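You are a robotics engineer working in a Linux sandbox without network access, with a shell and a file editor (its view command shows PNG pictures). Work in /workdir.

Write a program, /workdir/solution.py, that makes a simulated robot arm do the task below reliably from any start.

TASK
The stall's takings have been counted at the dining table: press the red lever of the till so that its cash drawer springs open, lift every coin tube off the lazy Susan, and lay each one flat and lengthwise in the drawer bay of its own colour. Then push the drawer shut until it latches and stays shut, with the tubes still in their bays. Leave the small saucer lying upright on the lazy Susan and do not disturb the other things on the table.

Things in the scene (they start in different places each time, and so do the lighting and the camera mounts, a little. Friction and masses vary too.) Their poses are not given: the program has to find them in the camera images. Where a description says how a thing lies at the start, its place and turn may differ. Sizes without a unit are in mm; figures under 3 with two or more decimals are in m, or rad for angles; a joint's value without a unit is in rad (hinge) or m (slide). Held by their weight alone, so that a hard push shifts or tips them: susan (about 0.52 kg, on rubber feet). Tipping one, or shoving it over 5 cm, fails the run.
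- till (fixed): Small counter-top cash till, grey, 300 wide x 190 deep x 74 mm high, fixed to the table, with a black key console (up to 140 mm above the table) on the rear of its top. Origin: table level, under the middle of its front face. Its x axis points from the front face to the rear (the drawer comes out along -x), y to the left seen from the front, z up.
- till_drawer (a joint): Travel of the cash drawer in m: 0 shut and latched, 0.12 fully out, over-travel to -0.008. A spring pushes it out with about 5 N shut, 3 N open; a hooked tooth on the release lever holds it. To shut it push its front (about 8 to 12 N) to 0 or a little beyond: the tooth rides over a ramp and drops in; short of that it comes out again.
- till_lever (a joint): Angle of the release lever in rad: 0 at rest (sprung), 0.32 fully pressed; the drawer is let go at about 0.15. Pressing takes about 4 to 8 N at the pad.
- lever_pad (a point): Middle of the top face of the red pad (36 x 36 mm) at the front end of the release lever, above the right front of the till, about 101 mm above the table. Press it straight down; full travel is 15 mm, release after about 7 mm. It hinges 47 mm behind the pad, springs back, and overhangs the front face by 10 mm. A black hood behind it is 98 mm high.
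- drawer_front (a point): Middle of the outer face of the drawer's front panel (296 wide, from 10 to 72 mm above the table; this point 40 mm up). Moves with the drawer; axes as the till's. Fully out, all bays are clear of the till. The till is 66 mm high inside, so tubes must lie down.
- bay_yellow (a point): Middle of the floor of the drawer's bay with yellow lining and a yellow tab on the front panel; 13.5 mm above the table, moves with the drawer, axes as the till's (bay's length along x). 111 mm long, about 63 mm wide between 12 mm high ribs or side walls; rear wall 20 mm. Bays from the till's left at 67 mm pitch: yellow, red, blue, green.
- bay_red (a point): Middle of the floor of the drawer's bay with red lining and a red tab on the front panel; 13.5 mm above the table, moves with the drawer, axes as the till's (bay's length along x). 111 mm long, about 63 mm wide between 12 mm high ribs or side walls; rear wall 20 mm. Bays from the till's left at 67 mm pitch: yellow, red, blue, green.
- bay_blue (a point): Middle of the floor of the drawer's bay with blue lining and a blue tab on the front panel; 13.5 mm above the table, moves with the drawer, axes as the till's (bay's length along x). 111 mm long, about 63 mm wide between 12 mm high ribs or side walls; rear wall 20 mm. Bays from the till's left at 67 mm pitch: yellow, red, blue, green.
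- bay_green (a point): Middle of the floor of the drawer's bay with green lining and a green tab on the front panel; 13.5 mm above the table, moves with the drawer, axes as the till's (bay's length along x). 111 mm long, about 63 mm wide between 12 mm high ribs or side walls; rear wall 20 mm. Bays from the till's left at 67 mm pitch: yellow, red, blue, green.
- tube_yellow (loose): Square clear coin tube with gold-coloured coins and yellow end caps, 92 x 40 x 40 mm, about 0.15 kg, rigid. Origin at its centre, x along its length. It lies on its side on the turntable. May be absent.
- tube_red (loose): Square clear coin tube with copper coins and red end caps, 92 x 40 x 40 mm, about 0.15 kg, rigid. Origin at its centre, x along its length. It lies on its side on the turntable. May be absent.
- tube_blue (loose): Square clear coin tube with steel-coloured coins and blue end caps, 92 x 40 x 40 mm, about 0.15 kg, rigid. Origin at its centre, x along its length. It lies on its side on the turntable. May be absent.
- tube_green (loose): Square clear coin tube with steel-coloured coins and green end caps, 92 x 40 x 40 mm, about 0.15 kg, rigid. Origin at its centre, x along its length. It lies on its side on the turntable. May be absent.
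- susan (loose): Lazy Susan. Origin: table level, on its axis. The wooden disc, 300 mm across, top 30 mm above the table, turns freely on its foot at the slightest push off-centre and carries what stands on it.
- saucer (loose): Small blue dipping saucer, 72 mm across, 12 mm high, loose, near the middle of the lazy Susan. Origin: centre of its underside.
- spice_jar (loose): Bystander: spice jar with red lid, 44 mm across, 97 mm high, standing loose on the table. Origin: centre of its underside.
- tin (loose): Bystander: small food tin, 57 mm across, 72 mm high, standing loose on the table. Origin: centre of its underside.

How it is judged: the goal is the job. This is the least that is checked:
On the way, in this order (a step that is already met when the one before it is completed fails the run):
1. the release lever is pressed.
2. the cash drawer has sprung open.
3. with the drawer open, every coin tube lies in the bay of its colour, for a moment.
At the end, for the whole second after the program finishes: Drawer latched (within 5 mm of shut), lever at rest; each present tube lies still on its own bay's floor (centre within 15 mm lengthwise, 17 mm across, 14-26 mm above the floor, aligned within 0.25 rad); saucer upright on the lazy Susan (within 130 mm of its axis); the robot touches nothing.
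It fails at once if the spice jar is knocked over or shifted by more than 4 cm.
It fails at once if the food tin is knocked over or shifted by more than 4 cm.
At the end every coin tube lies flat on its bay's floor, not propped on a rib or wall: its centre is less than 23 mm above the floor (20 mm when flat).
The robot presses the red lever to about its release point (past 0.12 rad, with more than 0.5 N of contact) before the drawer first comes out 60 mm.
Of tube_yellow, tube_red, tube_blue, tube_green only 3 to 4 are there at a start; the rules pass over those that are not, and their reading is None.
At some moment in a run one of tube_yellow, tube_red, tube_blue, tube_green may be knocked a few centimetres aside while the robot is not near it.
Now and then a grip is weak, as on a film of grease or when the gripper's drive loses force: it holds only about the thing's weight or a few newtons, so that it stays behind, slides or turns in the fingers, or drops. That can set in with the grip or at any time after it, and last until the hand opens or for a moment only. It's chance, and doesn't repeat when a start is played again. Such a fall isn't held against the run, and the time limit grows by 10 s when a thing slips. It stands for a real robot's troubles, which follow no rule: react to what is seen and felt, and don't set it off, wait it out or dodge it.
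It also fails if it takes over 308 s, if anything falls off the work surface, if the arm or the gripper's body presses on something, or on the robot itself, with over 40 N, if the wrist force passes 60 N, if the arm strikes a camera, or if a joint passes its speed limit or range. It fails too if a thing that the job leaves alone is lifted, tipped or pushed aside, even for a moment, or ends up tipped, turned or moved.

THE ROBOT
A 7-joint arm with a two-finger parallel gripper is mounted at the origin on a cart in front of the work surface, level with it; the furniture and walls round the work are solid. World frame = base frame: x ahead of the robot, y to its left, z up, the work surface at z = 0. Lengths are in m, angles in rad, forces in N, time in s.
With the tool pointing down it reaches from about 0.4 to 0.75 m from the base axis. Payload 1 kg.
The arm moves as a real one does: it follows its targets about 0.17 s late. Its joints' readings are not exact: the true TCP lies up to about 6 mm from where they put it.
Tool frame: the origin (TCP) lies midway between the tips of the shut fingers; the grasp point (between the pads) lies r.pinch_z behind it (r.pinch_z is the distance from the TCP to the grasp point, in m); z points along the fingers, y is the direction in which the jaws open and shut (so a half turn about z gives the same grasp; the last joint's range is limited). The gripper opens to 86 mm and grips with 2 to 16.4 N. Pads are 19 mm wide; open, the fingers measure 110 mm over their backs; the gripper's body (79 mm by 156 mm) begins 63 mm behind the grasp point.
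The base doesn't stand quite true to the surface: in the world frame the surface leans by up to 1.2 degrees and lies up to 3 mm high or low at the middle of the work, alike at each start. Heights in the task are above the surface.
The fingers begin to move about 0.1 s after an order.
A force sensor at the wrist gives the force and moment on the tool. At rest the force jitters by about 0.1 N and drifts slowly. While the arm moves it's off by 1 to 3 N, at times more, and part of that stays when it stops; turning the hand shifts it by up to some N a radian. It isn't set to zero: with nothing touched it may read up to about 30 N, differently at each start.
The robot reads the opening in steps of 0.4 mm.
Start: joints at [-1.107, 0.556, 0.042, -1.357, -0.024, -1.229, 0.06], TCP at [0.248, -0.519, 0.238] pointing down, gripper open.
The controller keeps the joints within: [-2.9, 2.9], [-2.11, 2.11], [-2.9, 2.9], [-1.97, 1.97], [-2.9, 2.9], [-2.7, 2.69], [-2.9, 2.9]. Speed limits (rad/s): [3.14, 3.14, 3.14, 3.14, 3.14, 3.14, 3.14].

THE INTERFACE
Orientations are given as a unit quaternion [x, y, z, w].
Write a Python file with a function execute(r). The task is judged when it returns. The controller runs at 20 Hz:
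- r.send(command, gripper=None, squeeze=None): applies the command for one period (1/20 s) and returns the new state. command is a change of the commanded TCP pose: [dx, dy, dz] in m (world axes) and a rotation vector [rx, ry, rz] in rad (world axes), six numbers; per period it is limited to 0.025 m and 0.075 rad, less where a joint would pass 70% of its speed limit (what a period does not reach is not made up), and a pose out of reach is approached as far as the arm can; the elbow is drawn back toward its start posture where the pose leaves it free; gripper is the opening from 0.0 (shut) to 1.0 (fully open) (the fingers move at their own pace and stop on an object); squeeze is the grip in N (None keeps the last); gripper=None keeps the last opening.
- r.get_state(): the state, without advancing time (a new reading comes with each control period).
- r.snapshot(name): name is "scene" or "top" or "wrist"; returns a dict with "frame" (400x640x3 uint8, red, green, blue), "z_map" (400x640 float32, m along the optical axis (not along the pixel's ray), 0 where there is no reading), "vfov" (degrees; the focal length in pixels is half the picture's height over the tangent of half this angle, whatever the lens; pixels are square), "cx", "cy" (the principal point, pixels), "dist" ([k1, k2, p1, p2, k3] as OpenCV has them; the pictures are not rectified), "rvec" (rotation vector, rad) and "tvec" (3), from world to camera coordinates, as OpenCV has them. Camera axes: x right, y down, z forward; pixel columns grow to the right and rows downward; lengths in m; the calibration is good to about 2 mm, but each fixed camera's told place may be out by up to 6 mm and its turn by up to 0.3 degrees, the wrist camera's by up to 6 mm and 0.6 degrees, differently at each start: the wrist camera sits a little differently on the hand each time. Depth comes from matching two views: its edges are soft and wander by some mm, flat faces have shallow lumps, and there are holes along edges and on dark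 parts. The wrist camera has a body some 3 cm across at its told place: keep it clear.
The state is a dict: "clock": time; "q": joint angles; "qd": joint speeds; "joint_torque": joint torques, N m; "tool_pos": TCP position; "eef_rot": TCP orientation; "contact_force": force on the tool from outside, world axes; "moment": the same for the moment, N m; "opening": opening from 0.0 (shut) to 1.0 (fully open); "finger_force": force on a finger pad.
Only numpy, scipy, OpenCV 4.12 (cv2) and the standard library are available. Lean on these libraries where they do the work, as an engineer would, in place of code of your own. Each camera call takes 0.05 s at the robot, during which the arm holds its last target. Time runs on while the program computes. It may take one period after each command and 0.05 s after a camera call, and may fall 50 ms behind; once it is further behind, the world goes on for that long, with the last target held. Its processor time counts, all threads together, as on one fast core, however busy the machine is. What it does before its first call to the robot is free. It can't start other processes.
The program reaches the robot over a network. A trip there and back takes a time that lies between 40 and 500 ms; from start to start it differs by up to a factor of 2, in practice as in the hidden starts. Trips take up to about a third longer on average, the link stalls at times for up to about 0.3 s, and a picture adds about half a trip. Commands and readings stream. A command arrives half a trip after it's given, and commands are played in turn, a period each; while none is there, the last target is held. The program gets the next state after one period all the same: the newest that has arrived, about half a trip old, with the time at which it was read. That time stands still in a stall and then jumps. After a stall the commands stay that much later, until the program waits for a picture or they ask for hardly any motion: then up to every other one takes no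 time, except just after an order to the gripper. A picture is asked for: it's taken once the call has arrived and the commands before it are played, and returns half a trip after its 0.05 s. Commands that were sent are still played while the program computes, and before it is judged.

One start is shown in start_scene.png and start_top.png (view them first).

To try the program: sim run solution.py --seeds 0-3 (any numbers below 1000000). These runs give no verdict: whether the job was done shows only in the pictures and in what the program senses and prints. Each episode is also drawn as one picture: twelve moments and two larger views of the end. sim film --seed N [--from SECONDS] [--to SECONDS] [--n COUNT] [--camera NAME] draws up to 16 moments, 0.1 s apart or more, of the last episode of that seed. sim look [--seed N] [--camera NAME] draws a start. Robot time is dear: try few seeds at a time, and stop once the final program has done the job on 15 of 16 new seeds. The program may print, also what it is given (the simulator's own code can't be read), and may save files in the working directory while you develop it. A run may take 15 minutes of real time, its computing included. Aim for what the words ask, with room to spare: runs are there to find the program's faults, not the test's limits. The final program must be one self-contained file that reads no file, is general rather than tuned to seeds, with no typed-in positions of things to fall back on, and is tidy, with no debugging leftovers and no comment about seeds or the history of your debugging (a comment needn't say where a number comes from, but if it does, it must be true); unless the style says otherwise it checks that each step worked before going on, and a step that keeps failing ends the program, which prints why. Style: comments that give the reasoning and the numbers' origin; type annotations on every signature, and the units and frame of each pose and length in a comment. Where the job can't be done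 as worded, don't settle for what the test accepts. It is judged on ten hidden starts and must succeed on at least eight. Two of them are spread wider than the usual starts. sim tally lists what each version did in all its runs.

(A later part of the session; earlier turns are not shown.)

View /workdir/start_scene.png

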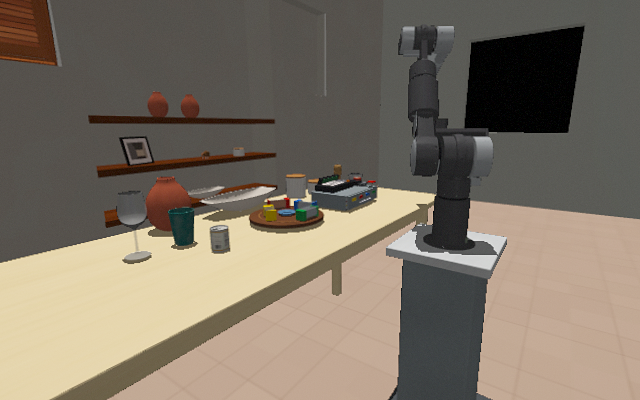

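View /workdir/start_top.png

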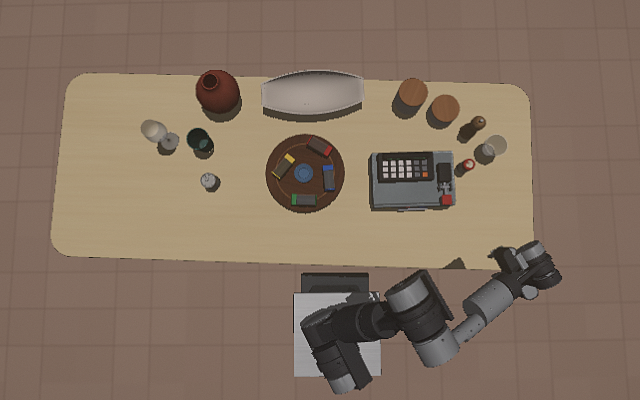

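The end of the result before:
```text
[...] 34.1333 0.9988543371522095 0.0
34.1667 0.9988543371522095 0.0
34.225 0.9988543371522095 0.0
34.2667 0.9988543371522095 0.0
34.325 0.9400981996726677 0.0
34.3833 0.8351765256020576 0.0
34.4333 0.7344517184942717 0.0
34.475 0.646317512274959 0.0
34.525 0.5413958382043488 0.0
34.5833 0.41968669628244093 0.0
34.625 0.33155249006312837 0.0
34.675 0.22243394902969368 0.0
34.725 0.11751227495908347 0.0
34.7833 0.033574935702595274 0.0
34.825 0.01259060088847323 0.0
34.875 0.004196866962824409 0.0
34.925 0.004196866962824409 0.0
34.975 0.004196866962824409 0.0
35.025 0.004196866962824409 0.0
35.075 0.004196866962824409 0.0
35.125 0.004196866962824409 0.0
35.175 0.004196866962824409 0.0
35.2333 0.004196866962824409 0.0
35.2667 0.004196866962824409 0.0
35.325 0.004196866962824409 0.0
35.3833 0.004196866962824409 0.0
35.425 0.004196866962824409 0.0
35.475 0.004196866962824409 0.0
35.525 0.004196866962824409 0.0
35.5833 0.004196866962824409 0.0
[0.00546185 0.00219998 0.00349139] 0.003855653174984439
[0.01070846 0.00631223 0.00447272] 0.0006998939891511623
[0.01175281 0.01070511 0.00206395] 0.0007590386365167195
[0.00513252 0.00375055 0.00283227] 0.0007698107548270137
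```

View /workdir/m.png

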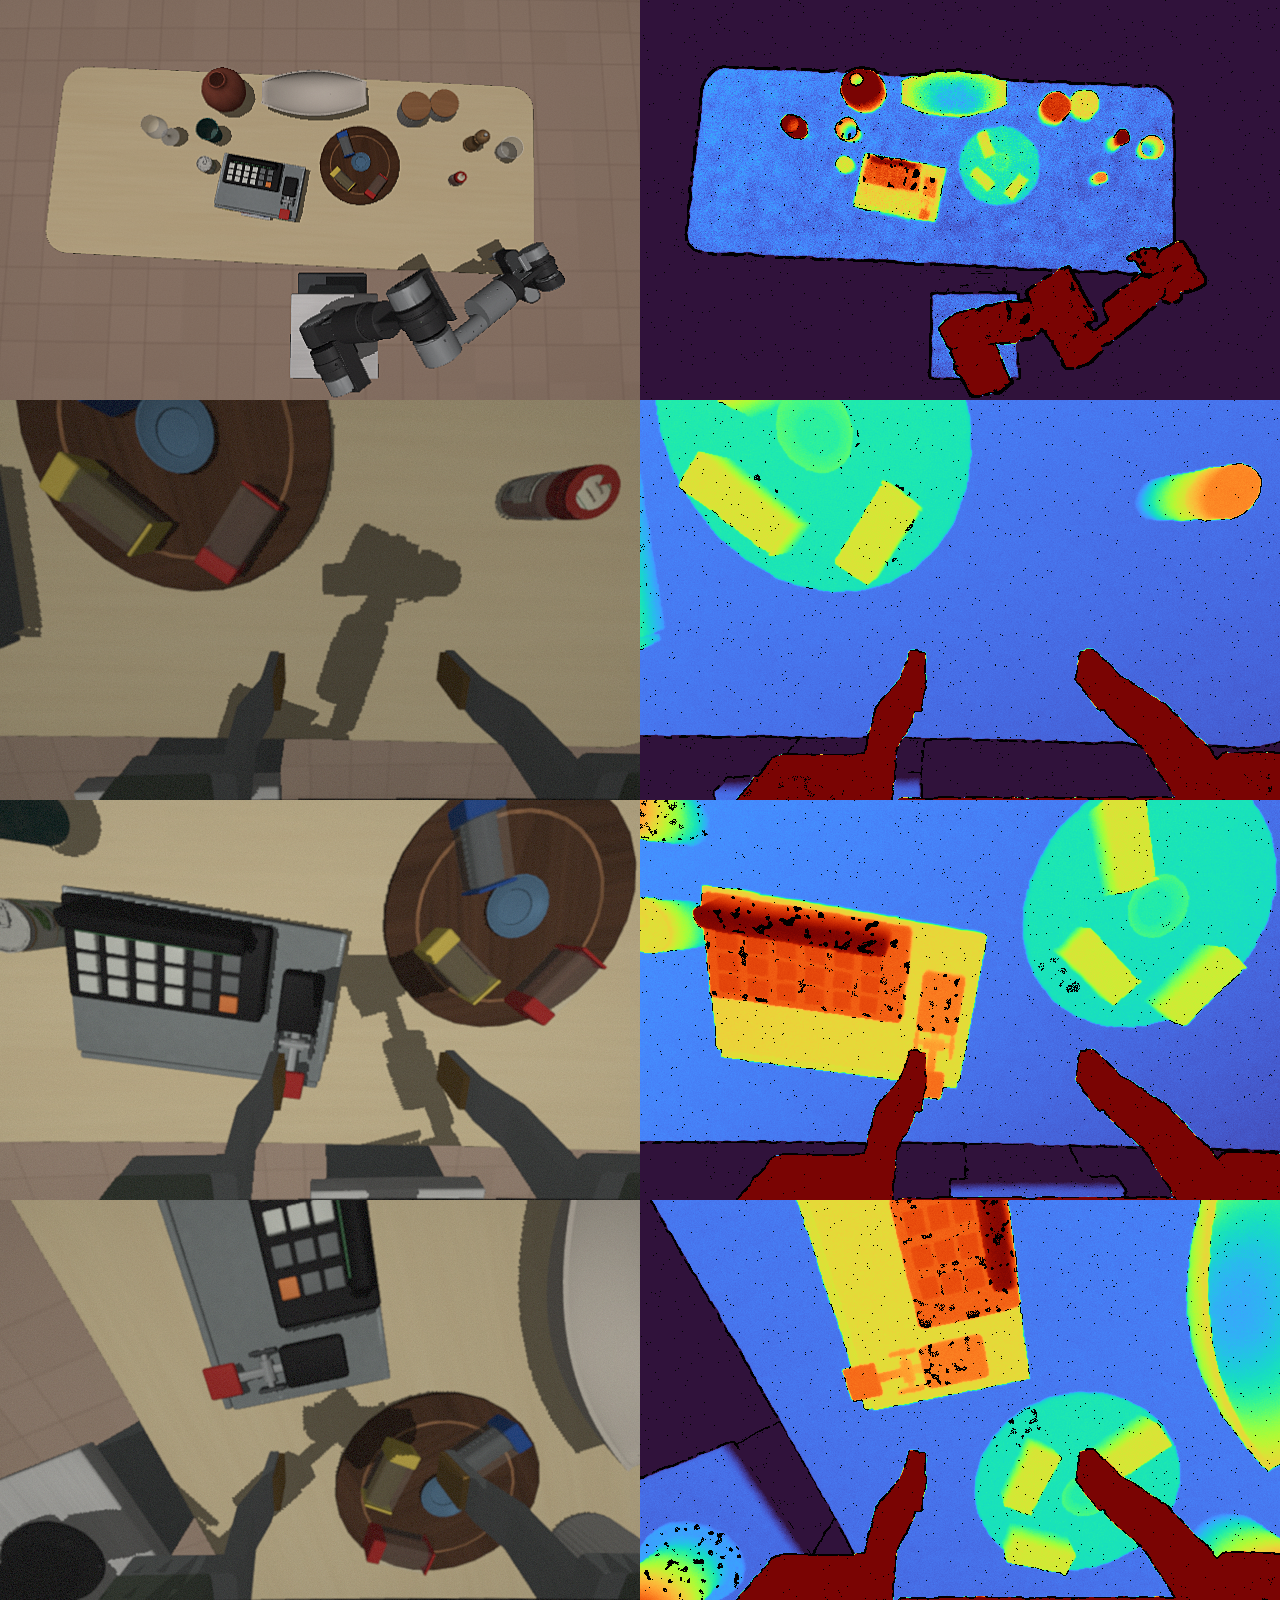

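```bash
cd /workdir; cat > v2.py <<'E'
exec(open('v.py').read().split('ims=[]')[0])
np.set_printoptions(precision=1,suppress=True,linewidth=160)
ims=[]
for i in (3,14):
    d=sn[i];P=cloud(d);Q=R.from_quat(d['state']['eef_rot']).as_matrix()
    T=(P-d['state']['tool_pos'])@Q*1000
    m=(d['z_map']>0)&(T[...,2]<15);X=T[m];C=d['frame'][m][:,::-1]*2.5
    im=np.full((600,1500,3),255,'u1')
    for x,c in zip(X,np.clip(C,0,255)):
        cv2.circle(im,(int(500+x[1]*5),int(500+x[2]*5)),1,c.tolist(),-1)
        cv2.circle(im,(int(1200+x[0]*5),int(500+x[2]*5)),1,c.tolist(),-1)
    for k in range(0,1500,50): im[::4,k]=(0,0,255)
    for k in range(0,600,50): im[k,::4]=(0,0,255)
    ims.append(im)
    for z in range(-60,6,4):
        for sg in(-1,1):
            Y=X[(X[:,2]>z)&(X[:,2]<z+4)&(X[:,1]*sg>0)]
            if len(Y)>3: print(z,sg,len(Y),np.percentile(Y[:,1],[2,50,98]),np.percentile(Y[:,0],[2,50,98]),end='  ')
        print()
cv2.imwrite('m.png',np.vstack(ims))
E
python3 v2.py
```

View /workdir/m.png

```text
-60 -1 181 [-59.9 -47.5 -45.4] [-12.6   6.7   7.9]  -60 1 439 [51.2 52.2 58.3] [-11.9   2.3   7.8]  
-56 -1 231 [-54.8 -46.7 -45.5] [-14.6   6.1   7.7]  -56 1 457 [51.5 52.5 65. ] [-13.5   0.9   7.6]  
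-52 -1 283 [-54.5 -45.8 -44.7] [-13.4   3.2   7.7]  -52 1 482 [50.9 52.1 62.7] [-12.    1.    7.8]  
-48 -1 269 [-56.  -44.9 -43.8] [-20.6   3.1   7.5]  -48 1 461 [49.6 51.2 64.8] [-12.3   0.3   7.5]  
-44 -1 252 [-53.  -43.9 -42.8] [-12.2   3.4   7.5]  -44 1 436 [48.8 50.2 65.5] [-17.8   1.3   7.7]  
-40 -1 176 [-48.6 -43.  -42.3] [-15.4   4.3   7.7]  -40 1 367 [48.  49.1 68.5] [-18.1  -0.2   7.6]  
-36 -1 121 [-53.8 -43.  -42.1] [-18.    5.7   7.3]  -36 1 273 [47.7 48.6 68.8] [-20.7   0.7   7.9]  
-32 -1 295 [-50.1 -41.3 -39.6] [-10.7   0.4   7. ]  -32 1 433 [44.9 47.4 65.7] [-22.4   0.1   7.5]  
-28 -1 107 [-48.5 -42.6 -39.6] [-20.1   6.1   7.3]  -28 1 218 [44.8 45.8 59.9] [-17.7   2.5   7.4]  
-24 -1 114 [-48.4 -42.  -39.6] [-18.9   6.1   7.2]  -24 1 213 [44.9 45.7 63.3] [-15.8   1.5   7.6]  
-20 -1 95 [-53.8 -42.2 -39.6] [-32.4   5.8   7.3]  -20 1 192 [44.8 45.6 63.3] [-19.    2.1   7.5]  
-16 -1 93 [-64.3 -41.6 -39.6] [-23.4   5.8   7.3]  -16 1 175 [45.  45.8 62.4] [-21.7   2.2   7.4]  
-12 -1 73 [-63.9 -42.7 -39.8] [-20.6   5.9   7.1]  -12 1 165 [44.9 45.7 72.5] [-18.7   1.8   7.3]  
-8 -1 46 [-55.7 -44.1 -40.2] [-13.5   6.1   7. ]  -8 1 109 [45.2 45.9 65.4] [-29.4   1.8   7.2]  
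-4 -1 12 [-60.5 -48.7 -40.6] [-93.3  -6.3   5.3]  -4 1 28 [ 46.2  47.6 103.2] [-81.8  -0.4   5.3]  
0 -1 14 [-109.3  -41.5  -41. ] [-70.7 -11.6   2.3]  0 1 8 [ 48.3  51.  116.1] [-49.9 -11.2   4.1]  
4 -1 20 [-153.2  -43.4  -41.2] [-92.2  -5.    1.5]  4 1 20 [ 49.7  54.5 158.7] [-96.   -8.5   2.3]  
-60 -1 217 [-10.6  -9.1  -2.7] [-7.6  6.7  7.8]  -60 1 222 [ 8.8 10.8 29.7] [-10.4   6.7   7.9]  
-56 -1 184 [-10.9  -9.   -3.9] [-8.9  6.6  7.8]  -56 1 234 [ 9.6 10.2 20. ] [-10.9   5.2   7.9]  
-52 -1 143 [-10.6  -7.3  -2.4] [-14.    6.8   7.9]  -52 1 323 [ 8.3  9.7 17.5] [-11.6   3.1   7.7]  
-48 -1 126 [-10.3  -5.4  -1.9] [-8.2  6.9  7.7]  -48 1 312 [ 7.3  8.6 18.4] [-10.4   2.7   7.7]  
-44 -1 107 [-10.   -5.1  -0.9] [-9.1  6.9  7.6]  -44 1 255 [ 6.3  7.3 14.5] [-10.6   2.4   7.4]  
-40 -1 107 [-9.6 -4.  -0.4] [-17.1   6.9   7.8]  -40 1 222 [ 5.5  6.3 12.4] [-14.2   3.    7.5]  
-36 -1 77 [-9.  -4.2 -0.5] [-17.2   6.9   7.6]  -36 1 156 [ 0.5  5.9 14.5] [-20.3   3.8   7.3]  
-32 -1 67 [-8.7 -3.4 -0.2] [-27.5   6.8   7.7]  -32 1 424 [ 0.5  4.1 15.9] [-15.7   0.9   7.2]  
-28 -1 77 [-8.  -4.4 -0.2] [-22.9   6.8   7.6]  -28 1 114 [ 0.2  5.9 21.8] [-23.5   6.6   7.3]  
-24 -1 70 [-6.2 -4.4 -0.1] [-7.1  6.6  7.3]  -24 1 103 [ 0.5  5.7 26.3] [-17.9   6.6   7.5]  
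-20 -1 68 [-6.1 -4.9 -0.3] [-8.2  6.3  7. ]  -20 1 79 [ 0.4  6.5 29.5] [-27.7   6.6   7.6]  
-16 -1 65 [-6.1 -4.2 -0.1] [-6.4  6.4  7.1]  -16 1 86 [ 0.3  4.7 11.8] [3.3 6.5 7.4]  
-12 -1 64 [-6.  -4.7 -0.3] [-10.8   6.4   7.4]  -12 1 66 [ 0.4  5.8 28.1] [-17.9   6.5   7.3]  
-8 -1 22 [-5.6 -4.1 -0.4] [-14.2   6.4   7.2]  -8 1 41 [ 0.2  7.  44.8] [-49.2   6.2   7.2]  
-4 -1 6 [-5.5 -4.9 -0.6] [-16.1   1.4   5.2]  -4 1 20 [  0.6  10.3 117.9] [-73.5   2.8   5.6]  
0 -1 22 [-28.2  -4.9  -1. ] [-68.9  -8.7   3.1]  0 1 10 [ 5.4 11.  34.7] [-53.6   3.    3.8]  
4 -1 11 [-28.8  -4.6  -2.6] [-72.7 -10.6   1.9]  4 1 9 [ 1.1  9.7 14.7] [-38.9  -0.4   2. ]
```

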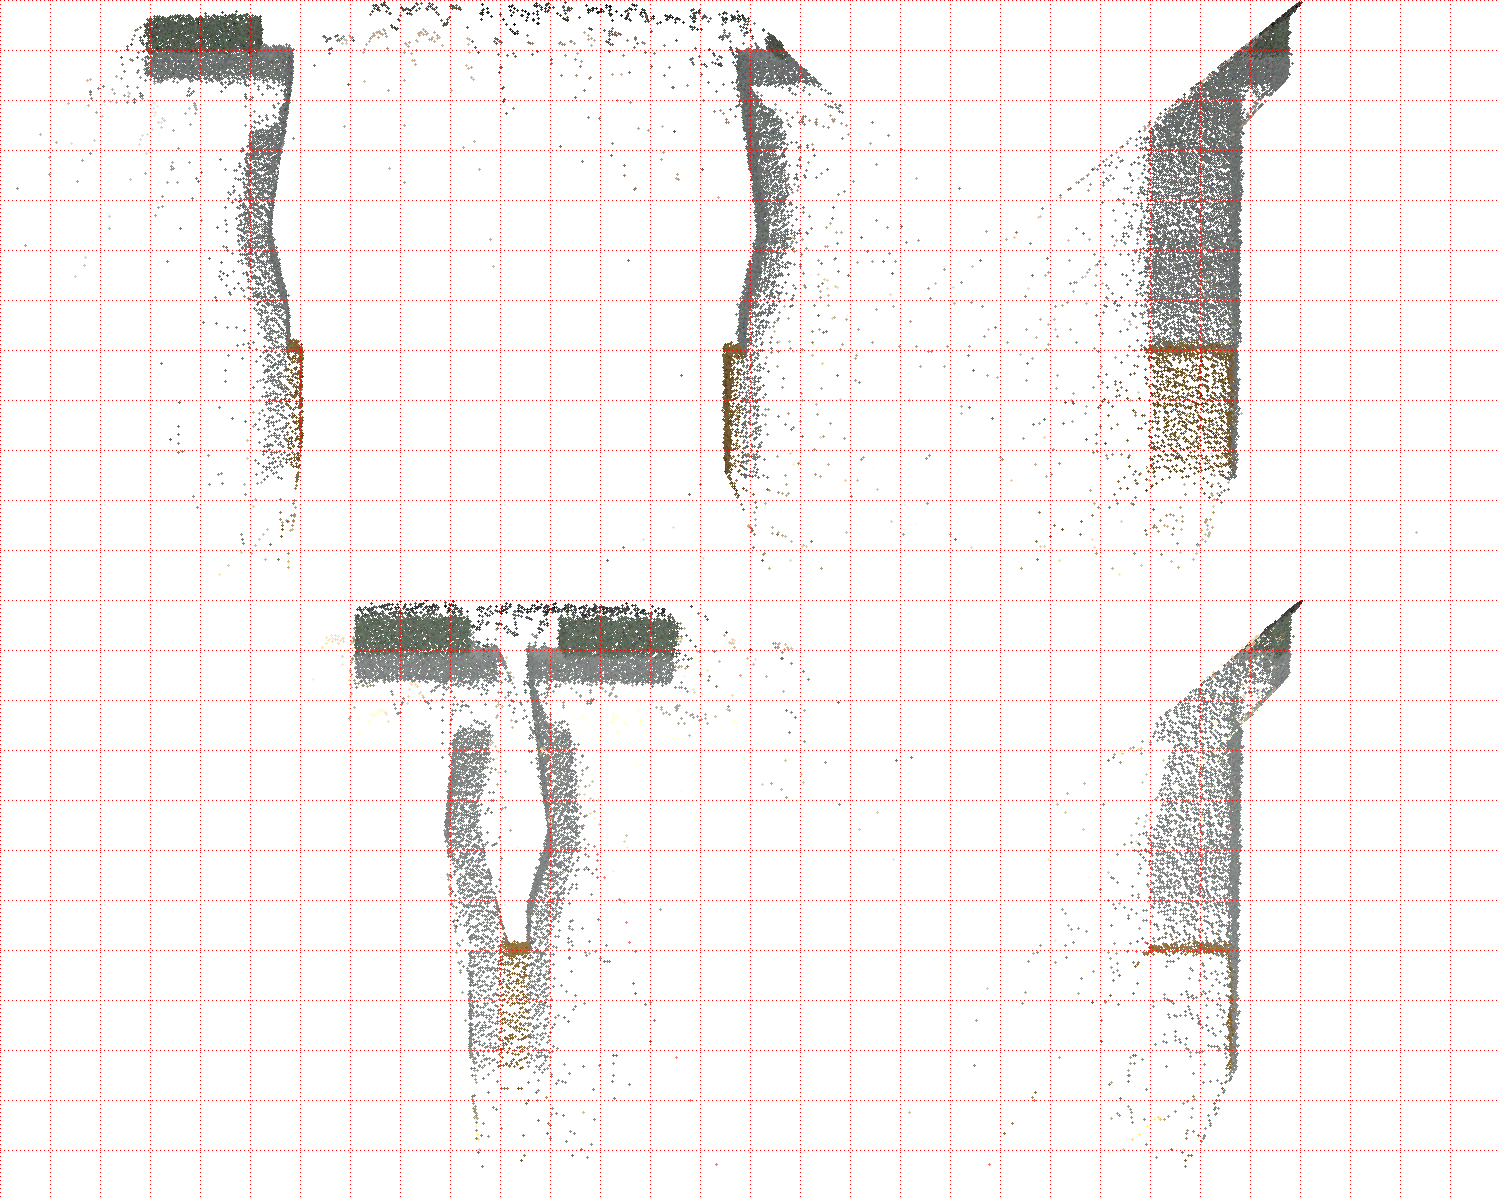

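```bash
cd /workdir; cat > ex2.py <<'E'
import numpy as np, pickle, cv2
from scipy.spatial.transform import Rotation as R
def cloud(d):
    f=200/np.tan(np.radians(d['vfov'])/2);K=np.array([[f,0,d['cx']],[0,f,d['cy']],[0,0,1]])
    u,v=np.meshgrid(np.arange(640.),np.arange(400.))
    n=cv2.undistortPoints(np.dstack([u,v]).reshape(-1,1,2),K,np.array(d['dist'])).reshape(400,640,2)
    pc=np.dstack([n,np.ones((400,640))])*d['z_map'][...,None]
    Rc=R.from_rotvec(np.ravel(d['rvec'])).as_matrix()
    return (pc-np.ravel(d['tvec']))@Rc
def execute(r):
    np.set_printoptions(precision=4,suppress=True,linewidth=160)
    log=[];snaps=[]
    def snap(n):
        d=r.snapshot(n); d=dict(d); d['name']=n; d['state']=r.get_state(); snaps.append(d); return d
    def wait(n,**k):
        for _ in range(n): st=r.send([0]*6,**k); log.append(st)
        return st
    s=wait(10); snap('top')
    def go(p,q,v=.014,pr=0,rel=False):
        s=r.get_state(); P=s['tool_pos'];Q=R.from_quat(s['eef_rot'])
        d=np.array(p)-P; w=(q*Q.inv()).as_rotvec()
        if rel: d=np.array(p);w=w*0
        n=int(max(np.linalg.norm(d)/v,np.linalg.norm(w)/.05,2)*1.5)
        t=np.linspace(0,1,n+1); u=3*t*t-2*t**3
        for i,k in enumerate(np.diff(u)):
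            st=r.send(list(d*k)+list(w*k)); log.append(st)
            if pr and i%pr==0: print('    ',st['tool_pos'],st['contact_force'])
        st=wait(16)
        print(np.array(p),st['tool_pos'],(R.from_quat(st['eef_rot'])*q.inv()).as_rotvec(),np.round(st['q'],2),np.round(st['contact_force'],2),st['clock'])
        return st
    def D(y,p=0): return R.from_euler('z',y)*R.from_euler('y',p)*R.from_euler('x',np.pi)
    yaw=-.17; ex=np.array([np.cos(yaw),np.sin(yaw),0]); ey=np.array([-ex[1],ex[0],0]); ez=np.array([0,0,1.])
    go([.47,-.2,.26],D(-.3))
    go([.47,.16,.17],D(yaw)); d=snap('wrist')
    P=cloud(d)+np.array([.002,.003,-.004]); hsv=cv2.cvtColor(d['frame'],cv2.COLOR_RGB2HSV)
    m=((hsv[...,0]<6)|(hsv[...,0]>172))&(hsv[...,1]>150)&(abs(P[...,2]-.1)<.01)
    pad=P[m].mean(0);print('pad',pad,m.sum())
    mid=pad+.115*ey
    go([*mid[:2]-.03*ex[:2],.2],D(yaw)); snap('wrist')
    wait(1,gripper=0)
    go(pad+.02*ez,D(yaw)); snap('wrist')
    go(pad+.005*ez,D(yaw))
    for k in range(8): go(-.002*ez,D(yaw),rel=True)
    go([*pad[:2],.18],D(yaw)); wait(1,gripper=1)
    go([*mid[:2]-.04*ex[:2],.2],D(yaw)); snap('wrist'); snap('scene')
    go([*mid[:2]-.06*ex[:2],.13],D(yaw,.15)); snap('wrist')
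    go([*mid[:2]-.16*ex[:2],.13],D(yaw,.0),v=.006); snap('wrist')
    go([*mid[:2]-.16*ex[:2],.13],D(yaw,.0),v=.006)
    # table touch
    go([.47,-.12,.15],D(0)); d=snap('wrist'); wait(1,gripper=0)
    go([.47,-.12,.03],D(0)); d=snap('wrist'); f0=go([.47,-.12,.012],D(0))['contact_force']
    for k in range(14):
        if go(-.0012*ez,D(0),rel=True)['contact_force'][2]-f0[2]>12: break
    go([.47,-.12,.15],D(0));snap('top')
    pickle.dump((log,snaps),open('d/ex2.pkl','wb'))
E
sim run ex2.py --seeds 0
cat > v3.py <<'E'
import pickle,cv2,numpy as np
from ex2 import cloud
log,sn=pickle.load(open('d/ex2.pkl','rb'))
ims=[]
for i in (2,4,6,7):
    P=cloud(sn[i]);z=cv2.applyColorMap(np.clip((P[...,2]+.02)/.16*255,0,255).astype('u1'),cv2.COLORMAP_TURBO);z[sn[i]['z_map']==0]=0
    ims.append(np.hstack([sn[i]['frame'][...,::-1],z]))
cv2.imwrite('m.png',np.vstack(ims))
E
python3 v3.py
```

View /workdir/m.png

```text
seed 0: ran (47.25 s, 0.05 s of it while the program computed)
  peaks (forces smoothed over 0.04 s; joint_speed as a share of its limit): {'wrist_N': 14.13, 'joint_speed': 0.27}
  printed:
    [ 0.47 -0.2   0.26] [ 0.4705 -0.2038  0.263 ] [-0.0049 -0.0074 -0.0004] [-0.47  0.38  0.15 -1.57 -0.06 -1.19 -0.  ] [  5.14  12.   -20.37] 3.5167
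    [0.47 0.16 0.17] [0.4701 0.16   0.17  ] [ 0.0002 -0.0004 -0.0007] [ 0.31  0.46  0.1  -1.74 -0.05 -0.95  0.6 ] [  5.05  11.89 -20.53] 6.3083
    pad [0.4419 0.179  0.0996] 1496
    [0.4318 0.2975 0.2   ] [0.4317 0.2973 0.2   ] [-0.0006  0.0004 -0.0004] [ 0.59  0.48  0.08 -1.6  -0.04 -1.06  0.86] [  5.43  12.2  -20.22] 8.1
    [0.4419 0.179  0.1196] [0.4423 0.1778 0.1197] [ 0.0002  0.0002 -0.0025] [ 0.45  0.52 -0.02 -1.82  0.01 -0.8   0.59] [  5.11  11.64 -20.28] 9.8833
    [0.4419 0.179  0.1046] [0.4419 0.1801 0.1049] [ 0.0001 -0.0006  0.0021] [ 0.46  0.55 -0.03 -1.83  0.03 -0.76  0.58] [  5.28  12.01 -20.24] 11.0667
    [-0.    -0.    -0.002] [0.4409 0.1796 0.1024] [-0.0007  0.0012  0.002 ] [ 0.47  0.56 -0.05 -1.83  0.04 -0.76  0.57] [  5.17  11.83 -20.42] 12.0
    [-0.    -0.    -0.002] [0.4422 0.1802 0.1011] [ 0.0003 -0.001   0.0022] [ 0.48  0.56 -0.06 -1.83  0.04 -0.75  0.57] [  4.73  12.03 -18.3 ] 12.9583
    [-0.    -0.    -0.002] [0.442  0.1803 0.1006] [ 0.0002 -0.0006  0.0021] [ 0.48  0.57 -0.06 -1.82  0.05 -0.75  0.56] [ 1.77 11.81 -9.43] 13.9083
    [-0.    -0.    -0.002] [0.4414 0.1804 0.099 ] [-0.0001  0.0012  0.0022] [ 0.48  0.57 -0.07 -1.82  0.05 -0.75  0.56] [ 0.55 11.69 -8.35] 14.8583
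    [-0.    -0.    -0.002] [0.4402 0.1806 0.095 ] [-0.0004  0.0047  0.0023] [ 0.49  0.58 -0.07 -1.83  0.06 -0.74  0.56] [ -0.33  11.65 -15.21] 15.8083
    [-0.    -0.    -0.002] [0.4398 0.1807 0.0931] [-0.0006  0.0063  0.0023] [ 0.49  0.58 -0.07 -1.83  0.06 -0.74  0.55] [ -1.52  11.95 -14.64] 16.7583
    [-0.    -0.    -0.002] [0.4394 0.1808 0.0912] [-0.0008  0.0078  0.0021] [ 0.49  0.59 -0.07 -1.83  0.06 -0.74  0.55] [ -2.58  11.49 -14.35] 17.7083
    [-0.    -0.    -0.002] [0.4391 0.1809 0.0891] [-0.001   0.0087  0.0024] [ 0.49  0.59 -0.07 -1.83  0.06 -0.73  0.55] [ -2.53  11.61 -14.17] 18.6583
    [0.4419 0.179  0.18  ] [0.4451 0.1779 0.1795] [ 0.0009 -0.0095 -0.001 ] [ 0.49  0.45 -0.08 -1.74  0.04 -0.94  0.56] [  5.17  11.92 -20.27] 19.9083
    [0.422  0.2992 0.2   ] [0.4222 0.2992 0.2004] [ 0.0003 -0.0003 -0.    ] [ 0.68  0.49 -0.03 -1.6   0.02 -1.06  0.82] [  4.99  12.26 -19.86] 21.4083
    [0.4023 0.3025 0.13  ] [0.4024 0.3028 0.1303] [ 0.0003 -0.0008  0.0003] [ 0.61  0.6   0.03 -1.62  0.11 -1.02  0.74] [  5.18  12.31 -20.05] 22.9333
    [0.3037 0.3195 0.13  ] [0.304  0.3192 0.13  ] [-0.0003 -0.0004 -0.0002] [ 0.93  0.47 -0.09 -1.9   0.06 -0.78  0.98] [  5.24  11.97 -20.38] 25.1917
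    [0.3037 0.3195 0.13  ] [0.303  0.3194 0.1302] [0.0014 0.0008 0.    ] [ 0.94  0.47 -0.1  -1.9   0.06 -0.78  0.97] [  5.03  11.68 -20.24] 26.3833
    [ 0.47 -0.12  0.15] [ 0.4703 -0.1193  0.1485] [-0.0005  0.0026  0.002 ] [-0.05  0.55 -0.22 -1.71  0.14 -0.9  -0.33] [  4.81  11.91 -20.52] 29.675
    [ 0.47 -0.12  0.03] [ 0.4696 -0.1199  0.0306] [-0.0004 -0.0013 -0.0001] [-0.1   0.73 -0.15 -1.81  0.17 -0.61 -0.35] [  5.    11.91 -19.92] 31.5083
    [ 0.47  -0.12   0.012] [ 0.4698 -0.12    0.0119] [ 0.0002  0.0005 -0.0001] [-0.11  0.76 -0.14 -1.82  0.18 -0.58 -0.36] [  4.64  11.76 -19.57] 32.6583
    [-0.     -0.     -0.0012] [ 0.4697 -0.1198  0.0105] [ 0.0005  0.0004 -0.0004] [-0.11  0.77 -0.14 -1.82  0.18 -0.57 -0.36] [  4.44  11.77 -19.17] 33.6083
    [-0.     -0.     -0.0012] [ 0.4697 -0.1199  0.0093] [ 0.0006  0.0006 -0.0005] [-0.11  0.77 -0.14 -1.82  0.18 -0.57 -0.36] [  3.99  11.68 -19.16] 34.5583
    [-0.     -0.     -0.0012] [ 0.4697 -0.1195  0.0081] [0.0006 0.0007 0.0003] [-0.11  0.77 -0.14 -1.82  0.18 -0.57 -0.36] [  3.82  11.56 -18.83] 35.5083
    [-0.     -0.     -0.0012] [ 0.4698 -0.1197  0.0069] [0.0007 0.0009 0.0003] [-0.11  0.77 -0.13 -1.82  0.18 -0.56 -0.36] [  3.46  11.36 -18.57] 36.4583
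    [-0.     -0.     -0.0012] [ 0.4698 -0.12    0.0058] [-0.0001  0.0005  0.0003] [-0.11  0.77 -0.13 -1.82  0.18 -0.56 -0.36] [  3.84  11.49 -18.48] 37.4
    [-0.     -0.     -0.0012] [ 0.4698 -0.1198  0.0044] [ 0.0007  0.0006 -0.0002] [-0.11  0.78 -0.13 -1.82  0.18 -0.56 -0.36] [  3.6   11.43 -19.52] 38.3583
    [-0.     -0.     -0.0012] [ 0.4698 -0.12    0.0034] [ 0.0002  0.0002 -0.0004] [-0.11  0.78 -0.13 -1.82  0.18 -0.56 -0.36] [  3.54  11.77 -18.27] 39.3
    [-0.     -0.     -0.0012] [ 0.4698 -0.1199  0.0021] [0.0004 0.0006 0.0001] [-0.11  0.78 -0.13 -1.82  0.18 -0.55 -0.36] [  3.06  11.7  -18.37] 40.2417
    [-0.     -0.     -0.0012] [ 0.4698 -0.1201  0.001 ] [-0.      0.     -0.0004] [-0.11  0.78 -0.13 -1.82  0.18 -0.55 -0.36] [  3.27  11.75 -18.26] 41.2167
    [-0.     -0.     -0.0012] [ 0.4698 -0.1197 -0.0002] [0.0004 0.0006 0.0004] [-0.11  0.79 -0.13 -1.82  0.18 -0.55 -0.36] [  2.97  11.48 -17.66] 42.1667
    [-0.     -0.     -0.0012] [ 0.4699 -0.1202 -0.0007] [ 0.0002  0.0003 -0.0004] [-0.11  0.79 -0.13 -1.82  0.18 -0.55 -0.36] [  1.9   12.38 -12.87] 43.1083
    [-0.     -0.     -0.0012] [ 0.4699 -0.1202 -0.0007] [ 0.0001  0.0006 -0.    ] [-0.11  0.79 -0.13 -1.82  0.18 -0.55 -0.36] [ 0.87 13.26 -6.71] 44.0583
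    [ 0.47 -0.12  0.15] [ 0.469  -0.1207  0.1479] [-0.0016  0.001  -0.0021] [-0.08  0.54 -0.17 -1.73  0.11 -0.89 -0.3 ] [  4.75  11.38 -20.37] 45.5583
seed 0 drawn, picture: /workdir/pics/film_2_0.png
1 run
```

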